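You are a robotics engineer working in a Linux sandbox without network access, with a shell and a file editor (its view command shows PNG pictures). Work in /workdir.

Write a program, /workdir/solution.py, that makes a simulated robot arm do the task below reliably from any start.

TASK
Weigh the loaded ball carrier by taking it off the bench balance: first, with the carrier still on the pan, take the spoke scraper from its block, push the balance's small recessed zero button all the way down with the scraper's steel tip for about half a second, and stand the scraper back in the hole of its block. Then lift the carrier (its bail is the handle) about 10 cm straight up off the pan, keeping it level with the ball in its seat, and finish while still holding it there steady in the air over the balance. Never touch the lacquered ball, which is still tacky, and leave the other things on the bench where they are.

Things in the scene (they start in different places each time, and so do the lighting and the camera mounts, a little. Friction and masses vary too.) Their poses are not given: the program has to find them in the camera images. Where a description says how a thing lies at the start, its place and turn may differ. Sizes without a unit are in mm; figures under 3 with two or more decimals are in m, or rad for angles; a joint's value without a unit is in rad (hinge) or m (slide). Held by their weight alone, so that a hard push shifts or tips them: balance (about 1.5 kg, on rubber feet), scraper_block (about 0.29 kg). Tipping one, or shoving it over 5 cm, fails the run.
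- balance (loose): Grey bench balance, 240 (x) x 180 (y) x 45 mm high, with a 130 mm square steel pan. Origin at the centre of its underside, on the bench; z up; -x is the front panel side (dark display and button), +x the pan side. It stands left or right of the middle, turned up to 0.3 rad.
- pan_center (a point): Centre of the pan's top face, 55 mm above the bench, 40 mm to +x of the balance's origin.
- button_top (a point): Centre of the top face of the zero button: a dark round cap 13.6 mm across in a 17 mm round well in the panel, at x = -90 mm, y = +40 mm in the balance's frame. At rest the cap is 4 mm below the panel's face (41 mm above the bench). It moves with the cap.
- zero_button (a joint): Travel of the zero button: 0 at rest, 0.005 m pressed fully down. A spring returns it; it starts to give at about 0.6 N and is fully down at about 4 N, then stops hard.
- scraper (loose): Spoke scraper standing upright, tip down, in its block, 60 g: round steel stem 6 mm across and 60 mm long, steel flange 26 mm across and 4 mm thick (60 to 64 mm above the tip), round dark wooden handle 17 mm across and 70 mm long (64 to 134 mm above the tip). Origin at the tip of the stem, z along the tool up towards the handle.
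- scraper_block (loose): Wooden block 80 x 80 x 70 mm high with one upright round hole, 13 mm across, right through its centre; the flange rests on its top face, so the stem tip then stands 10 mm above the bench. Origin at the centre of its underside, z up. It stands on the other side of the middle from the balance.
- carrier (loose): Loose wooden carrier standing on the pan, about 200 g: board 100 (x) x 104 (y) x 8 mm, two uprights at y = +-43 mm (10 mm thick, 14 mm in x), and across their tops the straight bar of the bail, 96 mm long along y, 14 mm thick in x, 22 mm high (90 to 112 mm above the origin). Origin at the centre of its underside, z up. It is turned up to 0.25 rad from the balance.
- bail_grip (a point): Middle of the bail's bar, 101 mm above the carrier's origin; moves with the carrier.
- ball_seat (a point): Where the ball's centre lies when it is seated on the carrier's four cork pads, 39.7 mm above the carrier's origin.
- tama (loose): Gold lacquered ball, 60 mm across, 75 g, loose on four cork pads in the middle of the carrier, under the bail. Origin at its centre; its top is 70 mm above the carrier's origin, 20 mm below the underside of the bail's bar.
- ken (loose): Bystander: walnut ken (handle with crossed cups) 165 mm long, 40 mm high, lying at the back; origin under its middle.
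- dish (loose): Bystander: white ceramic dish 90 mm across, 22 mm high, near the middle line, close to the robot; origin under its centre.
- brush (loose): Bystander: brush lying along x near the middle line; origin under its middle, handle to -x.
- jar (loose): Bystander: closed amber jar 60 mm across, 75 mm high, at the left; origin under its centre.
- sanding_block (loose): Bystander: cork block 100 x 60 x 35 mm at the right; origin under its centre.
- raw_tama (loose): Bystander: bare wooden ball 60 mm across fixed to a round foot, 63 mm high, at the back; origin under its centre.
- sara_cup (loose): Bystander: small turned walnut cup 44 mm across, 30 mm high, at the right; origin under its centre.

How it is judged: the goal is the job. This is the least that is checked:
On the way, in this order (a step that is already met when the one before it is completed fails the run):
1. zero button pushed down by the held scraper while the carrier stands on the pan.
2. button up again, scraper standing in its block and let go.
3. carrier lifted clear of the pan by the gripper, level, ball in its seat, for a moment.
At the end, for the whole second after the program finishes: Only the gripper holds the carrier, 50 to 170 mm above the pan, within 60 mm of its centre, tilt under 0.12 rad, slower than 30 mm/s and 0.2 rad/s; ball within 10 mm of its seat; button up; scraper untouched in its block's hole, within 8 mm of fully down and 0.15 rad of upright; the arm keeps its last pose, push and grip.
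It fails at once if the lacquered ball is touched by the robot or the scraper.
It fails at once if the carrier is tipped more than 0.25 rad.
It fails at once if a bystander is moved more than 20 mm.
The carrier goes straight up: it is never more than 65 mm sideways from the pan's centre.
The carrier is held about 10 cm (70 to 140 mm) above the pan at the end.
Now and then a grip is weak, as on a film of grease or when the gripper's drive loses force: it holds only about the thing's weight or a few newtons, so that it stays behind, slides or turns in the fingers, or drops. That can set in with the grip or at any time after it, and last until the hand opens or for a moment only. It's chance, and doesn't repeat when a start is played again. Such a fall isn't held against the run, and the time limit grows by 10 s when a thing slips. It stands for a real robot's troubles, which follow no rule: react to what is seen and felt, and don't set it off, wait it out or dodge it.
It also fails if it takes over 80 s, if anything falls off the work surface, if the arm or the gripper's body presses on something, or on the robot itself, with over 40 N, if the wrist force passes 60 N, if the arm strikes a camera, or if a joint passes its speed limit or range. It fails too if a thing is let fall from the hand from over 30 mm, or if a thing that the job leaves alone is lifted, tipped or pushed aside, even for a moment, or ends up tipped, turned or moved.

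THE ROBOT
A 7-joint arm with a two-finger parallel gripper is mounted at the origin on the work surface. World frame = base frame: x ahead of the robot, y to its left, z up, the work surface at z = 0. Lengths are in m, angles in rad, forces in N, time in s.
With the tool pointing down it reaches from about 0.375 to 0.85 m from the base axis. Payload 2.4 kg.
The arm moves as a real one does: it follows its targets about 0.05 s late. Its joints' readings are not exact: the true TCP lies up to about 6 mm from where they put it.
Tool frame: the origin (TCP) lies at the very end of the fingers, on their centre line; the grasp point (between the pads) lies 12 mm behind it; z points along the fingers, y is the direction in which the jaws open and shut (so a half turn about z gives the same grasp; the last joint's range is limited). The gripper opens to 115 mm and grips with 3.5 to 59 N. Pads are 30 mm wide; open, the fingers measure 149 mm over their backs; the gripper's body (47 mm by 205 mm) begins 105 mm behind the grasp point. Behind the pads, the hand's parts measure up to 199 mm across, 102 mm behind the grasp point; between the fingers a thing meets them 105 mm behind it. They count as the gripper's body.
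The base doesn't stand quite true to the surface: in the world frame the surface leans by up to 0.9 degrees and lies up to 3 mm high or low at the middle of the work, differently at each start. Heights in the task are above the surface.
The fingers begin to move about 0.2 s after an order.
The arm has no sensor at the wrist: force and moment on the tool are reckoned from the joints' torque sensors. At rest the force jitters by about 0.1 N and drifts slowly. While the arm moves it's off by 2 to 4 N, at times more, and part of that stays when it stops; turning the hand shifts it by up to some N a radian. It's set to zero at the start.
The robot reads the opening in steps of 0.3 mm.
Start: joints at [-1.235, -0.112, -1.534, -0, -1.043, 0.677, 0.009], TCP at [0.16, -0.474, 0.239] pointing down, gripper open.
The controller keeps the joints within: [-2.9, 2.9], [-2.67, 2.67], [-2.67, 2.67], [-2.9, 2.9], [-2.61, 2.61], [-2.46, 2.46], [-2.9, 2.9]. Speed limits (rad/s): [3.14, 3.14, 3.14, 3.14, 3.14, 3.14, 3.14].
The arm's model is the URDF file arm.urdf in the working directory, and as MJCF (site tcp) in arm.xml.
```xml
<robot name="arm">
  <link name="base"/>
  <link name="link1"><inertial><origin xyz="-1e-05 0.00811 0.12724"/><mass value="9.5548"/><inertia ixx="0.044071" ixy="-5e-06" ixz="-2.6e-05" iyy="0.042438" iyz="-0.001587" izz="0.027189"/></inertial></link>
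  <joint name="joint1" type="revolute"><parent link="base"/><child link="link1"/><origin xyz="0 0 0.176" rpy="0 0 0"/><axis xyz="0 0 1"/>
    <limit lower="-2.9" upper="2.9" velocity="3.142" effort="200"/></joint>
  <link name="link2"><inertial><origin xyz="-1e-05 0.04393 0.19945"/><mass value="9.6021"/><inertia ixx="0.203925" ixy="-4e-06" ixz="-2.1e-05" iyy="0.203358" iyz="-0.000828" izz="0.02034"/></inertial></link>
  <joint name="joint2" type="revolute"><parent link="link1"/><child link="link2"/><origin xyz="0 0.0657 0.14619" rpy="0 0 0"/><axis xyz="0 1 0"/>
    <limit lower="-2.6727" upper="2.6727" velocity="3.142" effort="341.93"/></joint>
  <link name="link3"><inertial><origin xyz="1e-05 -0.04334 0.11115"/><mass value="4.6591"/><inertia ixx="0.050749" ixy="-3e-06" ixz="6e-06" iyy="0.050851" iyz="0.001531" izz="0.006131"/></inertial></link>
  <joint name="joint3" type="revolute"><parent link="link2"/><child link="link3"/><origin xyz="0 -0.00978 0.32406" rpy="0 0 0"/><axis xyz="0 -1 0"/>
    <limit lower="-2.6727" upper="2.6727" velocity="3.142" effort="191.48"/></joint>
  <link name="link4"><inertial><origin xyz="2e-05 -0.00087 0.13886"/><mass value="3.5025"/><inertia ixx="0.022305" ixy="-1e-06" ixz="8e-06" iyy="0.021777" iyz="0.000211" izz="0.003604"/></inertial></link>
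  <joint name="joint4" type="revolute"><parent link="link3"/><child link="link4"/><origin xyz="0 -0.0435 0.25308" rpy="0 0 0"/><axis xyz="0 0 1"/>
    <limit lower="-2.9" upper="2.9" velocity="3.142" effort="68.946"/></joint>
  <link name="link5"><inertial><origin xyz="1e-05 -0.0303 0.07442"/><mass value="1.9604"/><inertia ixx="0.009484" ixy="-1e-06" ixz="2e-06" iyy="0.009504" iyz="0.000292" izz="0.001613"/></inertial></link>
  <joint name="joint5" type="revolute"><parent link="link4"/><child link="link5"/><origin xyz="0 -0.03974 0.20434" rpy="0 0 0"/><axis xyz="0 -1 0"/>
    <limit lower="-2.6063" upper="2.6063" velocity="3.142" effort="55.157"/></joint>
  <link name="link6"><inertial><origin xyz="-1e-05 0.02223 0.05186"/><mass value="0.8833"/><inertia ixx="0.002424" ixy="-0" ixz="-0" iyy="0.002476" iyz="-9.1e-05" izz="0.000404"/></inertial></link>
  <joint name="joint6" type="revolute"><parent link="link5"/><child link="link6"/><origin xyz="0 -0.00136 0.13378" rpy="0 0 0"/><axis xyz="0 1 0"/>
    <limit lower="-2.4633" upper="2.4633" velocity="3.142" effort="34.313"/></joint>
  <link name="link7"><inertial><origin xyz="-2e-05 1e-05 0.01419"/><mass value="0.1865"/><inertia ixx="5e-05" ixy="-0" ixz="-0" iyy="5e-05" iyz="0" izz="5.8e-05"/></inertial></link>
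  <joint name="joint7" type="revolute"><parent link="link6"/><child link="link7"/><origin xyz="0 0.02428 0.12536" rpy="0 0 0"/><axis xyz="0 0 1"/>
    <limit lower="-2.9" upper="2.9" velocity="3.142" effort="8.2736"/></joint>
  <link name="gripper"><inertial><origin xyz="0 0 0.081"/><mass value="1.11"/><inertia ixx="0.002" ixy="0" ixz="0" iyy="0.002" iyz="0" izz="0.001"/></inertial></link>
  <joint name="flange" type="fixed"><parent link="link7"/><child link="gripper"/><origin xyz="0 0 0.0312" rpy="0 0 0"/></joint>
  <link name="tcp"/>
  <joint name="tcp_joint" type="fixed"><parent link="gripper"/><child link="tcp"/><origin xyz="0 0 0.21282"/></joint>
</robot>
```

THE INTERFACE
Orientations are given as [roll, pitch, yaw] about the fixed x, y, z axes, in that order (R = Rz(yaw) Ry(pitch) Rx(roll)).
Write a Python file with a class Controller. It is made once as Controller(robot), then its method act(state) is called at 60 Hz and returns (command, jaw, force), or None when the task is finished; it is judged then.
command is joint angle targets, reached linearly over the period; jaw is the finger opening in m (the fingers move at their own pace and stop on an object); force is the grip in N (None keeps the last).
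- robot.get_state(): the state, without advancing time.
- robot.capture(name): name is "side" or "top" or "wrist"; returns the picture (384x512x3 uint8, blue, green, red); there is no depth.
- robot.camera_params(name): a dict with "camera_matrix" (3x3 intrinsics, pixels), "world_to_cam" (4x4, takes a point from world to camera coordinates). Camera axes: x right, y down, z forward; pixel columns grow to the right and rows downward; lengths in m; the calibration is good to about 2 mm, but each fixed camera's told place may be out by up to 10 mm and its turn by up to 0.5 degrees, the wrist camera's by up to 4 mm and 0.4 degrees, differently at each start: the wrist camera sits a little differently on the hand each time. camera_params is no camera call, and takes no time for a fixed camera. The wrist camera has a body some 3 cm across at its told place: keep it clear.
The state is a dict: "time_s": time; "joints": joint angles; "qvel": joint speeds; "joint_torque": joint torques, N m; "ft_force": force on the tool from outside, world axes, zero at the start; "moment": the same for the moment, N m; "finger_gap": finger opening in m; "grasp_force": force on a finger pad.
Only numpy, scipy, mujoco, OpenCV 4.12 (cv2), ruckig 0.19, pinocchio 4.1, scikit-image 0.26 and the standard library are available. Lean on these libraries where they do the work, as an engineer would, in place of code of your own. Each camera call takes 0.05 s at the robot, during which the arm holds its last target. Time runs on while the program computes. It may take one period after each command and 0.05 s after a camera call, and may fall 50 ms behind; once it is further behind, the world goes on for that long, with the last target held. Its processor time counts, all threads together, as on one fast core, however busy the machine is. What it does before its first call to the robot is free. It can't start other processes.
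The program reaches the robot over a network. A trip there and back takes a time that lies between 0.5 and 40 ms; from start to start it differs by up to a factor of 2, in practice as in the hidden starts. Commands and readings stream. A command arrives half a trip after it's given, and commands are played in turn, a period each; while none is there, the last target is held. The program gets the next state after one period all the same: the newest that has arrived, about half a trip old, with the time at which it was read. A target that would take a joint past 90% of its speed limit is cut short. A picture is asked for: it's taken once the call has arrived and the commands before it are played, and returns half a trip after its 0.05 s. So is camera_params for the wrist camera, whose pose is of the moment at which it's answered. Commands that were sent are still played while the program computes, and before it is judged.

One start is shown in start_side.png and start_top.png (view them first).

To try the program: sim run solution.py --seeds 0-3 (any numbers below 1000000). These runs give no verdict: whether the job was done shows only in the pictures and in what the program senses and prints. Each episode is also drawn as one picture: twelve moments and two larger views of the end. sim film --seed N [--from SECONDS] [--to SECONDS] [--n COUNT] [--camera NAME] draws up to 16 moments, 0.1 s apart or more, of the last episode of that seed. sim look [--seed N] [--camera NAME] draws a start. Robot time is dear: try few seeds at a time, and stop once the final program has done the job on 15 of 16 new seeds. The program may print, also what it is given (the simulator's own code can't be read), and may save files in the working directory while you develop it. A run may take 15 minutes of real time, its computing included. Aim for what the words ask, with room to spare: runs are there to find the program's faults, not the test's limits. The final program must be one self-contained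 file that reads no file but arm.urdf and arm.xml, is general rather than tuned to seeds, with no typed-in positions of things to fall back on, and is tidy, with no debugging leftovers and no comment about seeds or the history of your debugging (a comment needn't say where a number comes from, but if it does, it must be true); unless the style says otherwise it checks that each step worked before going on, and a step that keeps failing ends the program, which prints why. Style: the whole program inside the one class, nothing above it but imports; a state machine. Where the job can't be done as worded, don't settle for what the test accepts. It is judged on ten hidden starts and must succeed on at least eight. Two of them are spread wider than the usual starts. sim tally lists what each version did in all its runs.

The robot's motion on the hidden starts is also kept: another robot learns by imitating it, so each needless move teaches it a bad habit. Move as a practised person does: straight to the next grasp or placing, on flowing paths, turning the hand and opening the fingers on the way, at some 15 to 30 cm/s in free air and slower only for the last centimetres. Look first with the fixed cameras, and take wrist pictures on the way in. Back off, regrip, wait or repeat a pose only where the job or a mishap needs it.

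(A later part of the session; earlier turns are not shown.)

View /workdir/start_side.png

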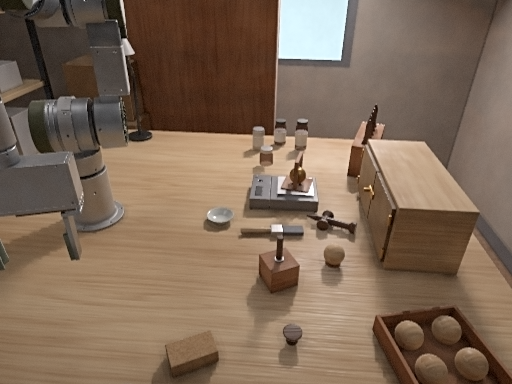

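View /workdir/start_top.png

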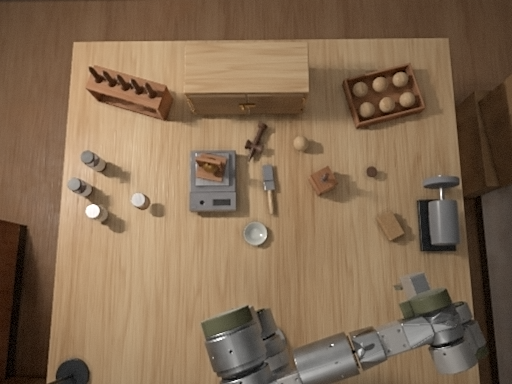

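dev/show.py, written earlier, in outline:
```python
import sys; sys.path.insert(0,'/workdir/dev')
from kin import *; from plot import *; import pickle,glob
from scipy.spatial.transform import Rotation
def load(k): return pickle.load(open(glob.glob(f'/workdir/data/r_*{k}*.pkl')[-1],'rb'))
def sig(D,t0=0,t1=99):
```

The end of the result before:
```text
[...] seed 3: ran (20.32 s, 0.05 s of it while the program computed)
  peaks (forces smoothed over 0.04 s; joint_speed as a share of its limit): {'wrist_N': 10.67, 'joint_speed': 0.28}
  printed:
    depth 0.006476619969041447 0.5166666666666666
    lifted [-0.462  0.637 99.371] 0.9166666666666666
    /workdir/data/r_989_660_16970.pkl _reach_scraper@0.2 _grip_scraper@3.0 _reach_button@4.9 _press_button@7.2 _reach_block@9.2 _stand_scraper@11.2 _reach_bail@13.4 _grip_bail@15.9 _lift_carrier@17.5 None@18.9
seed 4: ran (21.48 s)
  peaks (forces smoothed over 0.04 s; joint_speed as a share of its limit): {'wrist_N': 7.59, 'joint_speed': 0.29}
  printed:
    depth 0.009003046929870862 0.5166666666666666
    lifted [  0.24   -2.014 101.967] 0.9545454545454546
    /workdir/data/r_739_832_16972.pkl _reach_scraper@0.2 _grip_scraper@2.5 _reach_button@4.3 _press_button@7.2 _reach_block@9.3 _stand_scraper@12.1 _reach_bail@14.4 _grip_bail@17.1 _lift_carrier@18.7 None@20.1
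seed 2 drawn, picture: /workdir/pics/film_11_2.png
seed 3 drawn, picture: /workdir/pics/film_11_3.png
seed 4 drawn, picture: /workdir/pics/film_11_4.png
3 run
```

```bash
cd /workdir; python dev/show.py 16966 16970; python - <<'E'
import sys; sys.path.insert(0,'/workdir/dev')
from show import *
o=[]
for k in('16966','16970','16972'):
    V=load(k)['views']
    o.append(np.hstack([cv2.resize(np.clip(V[i]['im'][150:310,190:256]*1.6,0,255).astype('u1'),None,fx=4,fy=4,interpolation=cv2.INTER_CUBIC) for i in (3,4,5,6,7)]))
cv2.imwrite('/tmp/m.png',np.vstack(o))
E
```

View /tmp/s.png

View /tmp/v.png

View /tmp/m.png

```text
2 2.6 _reach_scraper _fit_block [ 618.2 -225.3   -6.3] [ 0.001 -0.006  1.132] 1.0
2 2.6 _reach_scraper _fit_standing_scraper [ 617.5 -227.3    3.5] [ 0.005 -0.001  1.132] 0.83
3 4.5 _grip_scraper _fit_block [ 609.3 -235.8   -8.3] [ 0.     0.    -0.014] 0.29
3 4.5 _grip_scraper _fit_standing_scraper [ 618.1 -225.3    3.7] [ 0.001 -0.006  1.132] 0.0
4 7.3 _reach_button _fit_balance [451.  128.   -2.1] [-0.001  0.006 -0.242] 0.98
6 12.1 _reach_block _fit_block [ 611.  -233.3   -4.5] [ 0.    -0.002  1.141] 0.61
7 14.0 _reach_block _fit_block [ 606.  -243.3   -3.7] [-0.     0.     1.141] 0.44
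8 14.1 _reach_block _fit_block [ 606.3 -243.8   -2.6] [-0.    -0.     1.157] 0.44
9 14.2 _reach_block _fit_block [ 606.  -243.1   -4.5] [ 0.    -0.     1.135] 0.5
10 14.3 _reach_block _fit_block [ 606.2 -243.    -3.9] [-0.    -0.001  1.139] 0.5
2 3.0 _reach_scraper _fit_block [445.8 123.6  -5.6] [ 0.001 -0.001  1.237] 1.0
2 3.0 _reach_scraper _fit_standing_scraper [445.8 124.1   4. ] [-0.002 -0.004  1.237] 0.78
3 4.9 _grip_scraper _fit_block [440.9 107.6  -7.7] [-0.    -0.     1.233] 0.47
3 4.9 _grip_scraper _fit_standing_scraper [445.9 123.6   4.4] [ 0.001 -0.001  1.237] 0.0
4 7.2 _reach_button _fit_balance [ 564.6 -212.8   -9.7] [ 0.    -0.     0.049] 0.94
6 11.2 _reach_block _fit_block [443.4 123.9  -7. ] [0.    0.    1.233] 1.0
7 13.4 _stand_scraper _fit_standing_scraper [444.5 123.9   3. ] [-0.001 -0.005  1.233] 0.8
8 15.9 _reach_bail _fit_balance [ 563.6 -212.6   -8.2] [0.001 0.008 0.052] 1.0
8 15.9 _reach_bail _fit_carrier [ 598.7 -213.2   45.1] [-0.005 -0.009  0.012] 0.82
9 17.5 _grip_bail _fit_carrier [ 598.6 -213.4   47. ] [-0.003 -0.012  0.013] 0.96
10 18.9 _lift_carrier _fit_carrier [ 598.2 -212.8  146.3] [-0.    -0.011  0.012] 0.92
```

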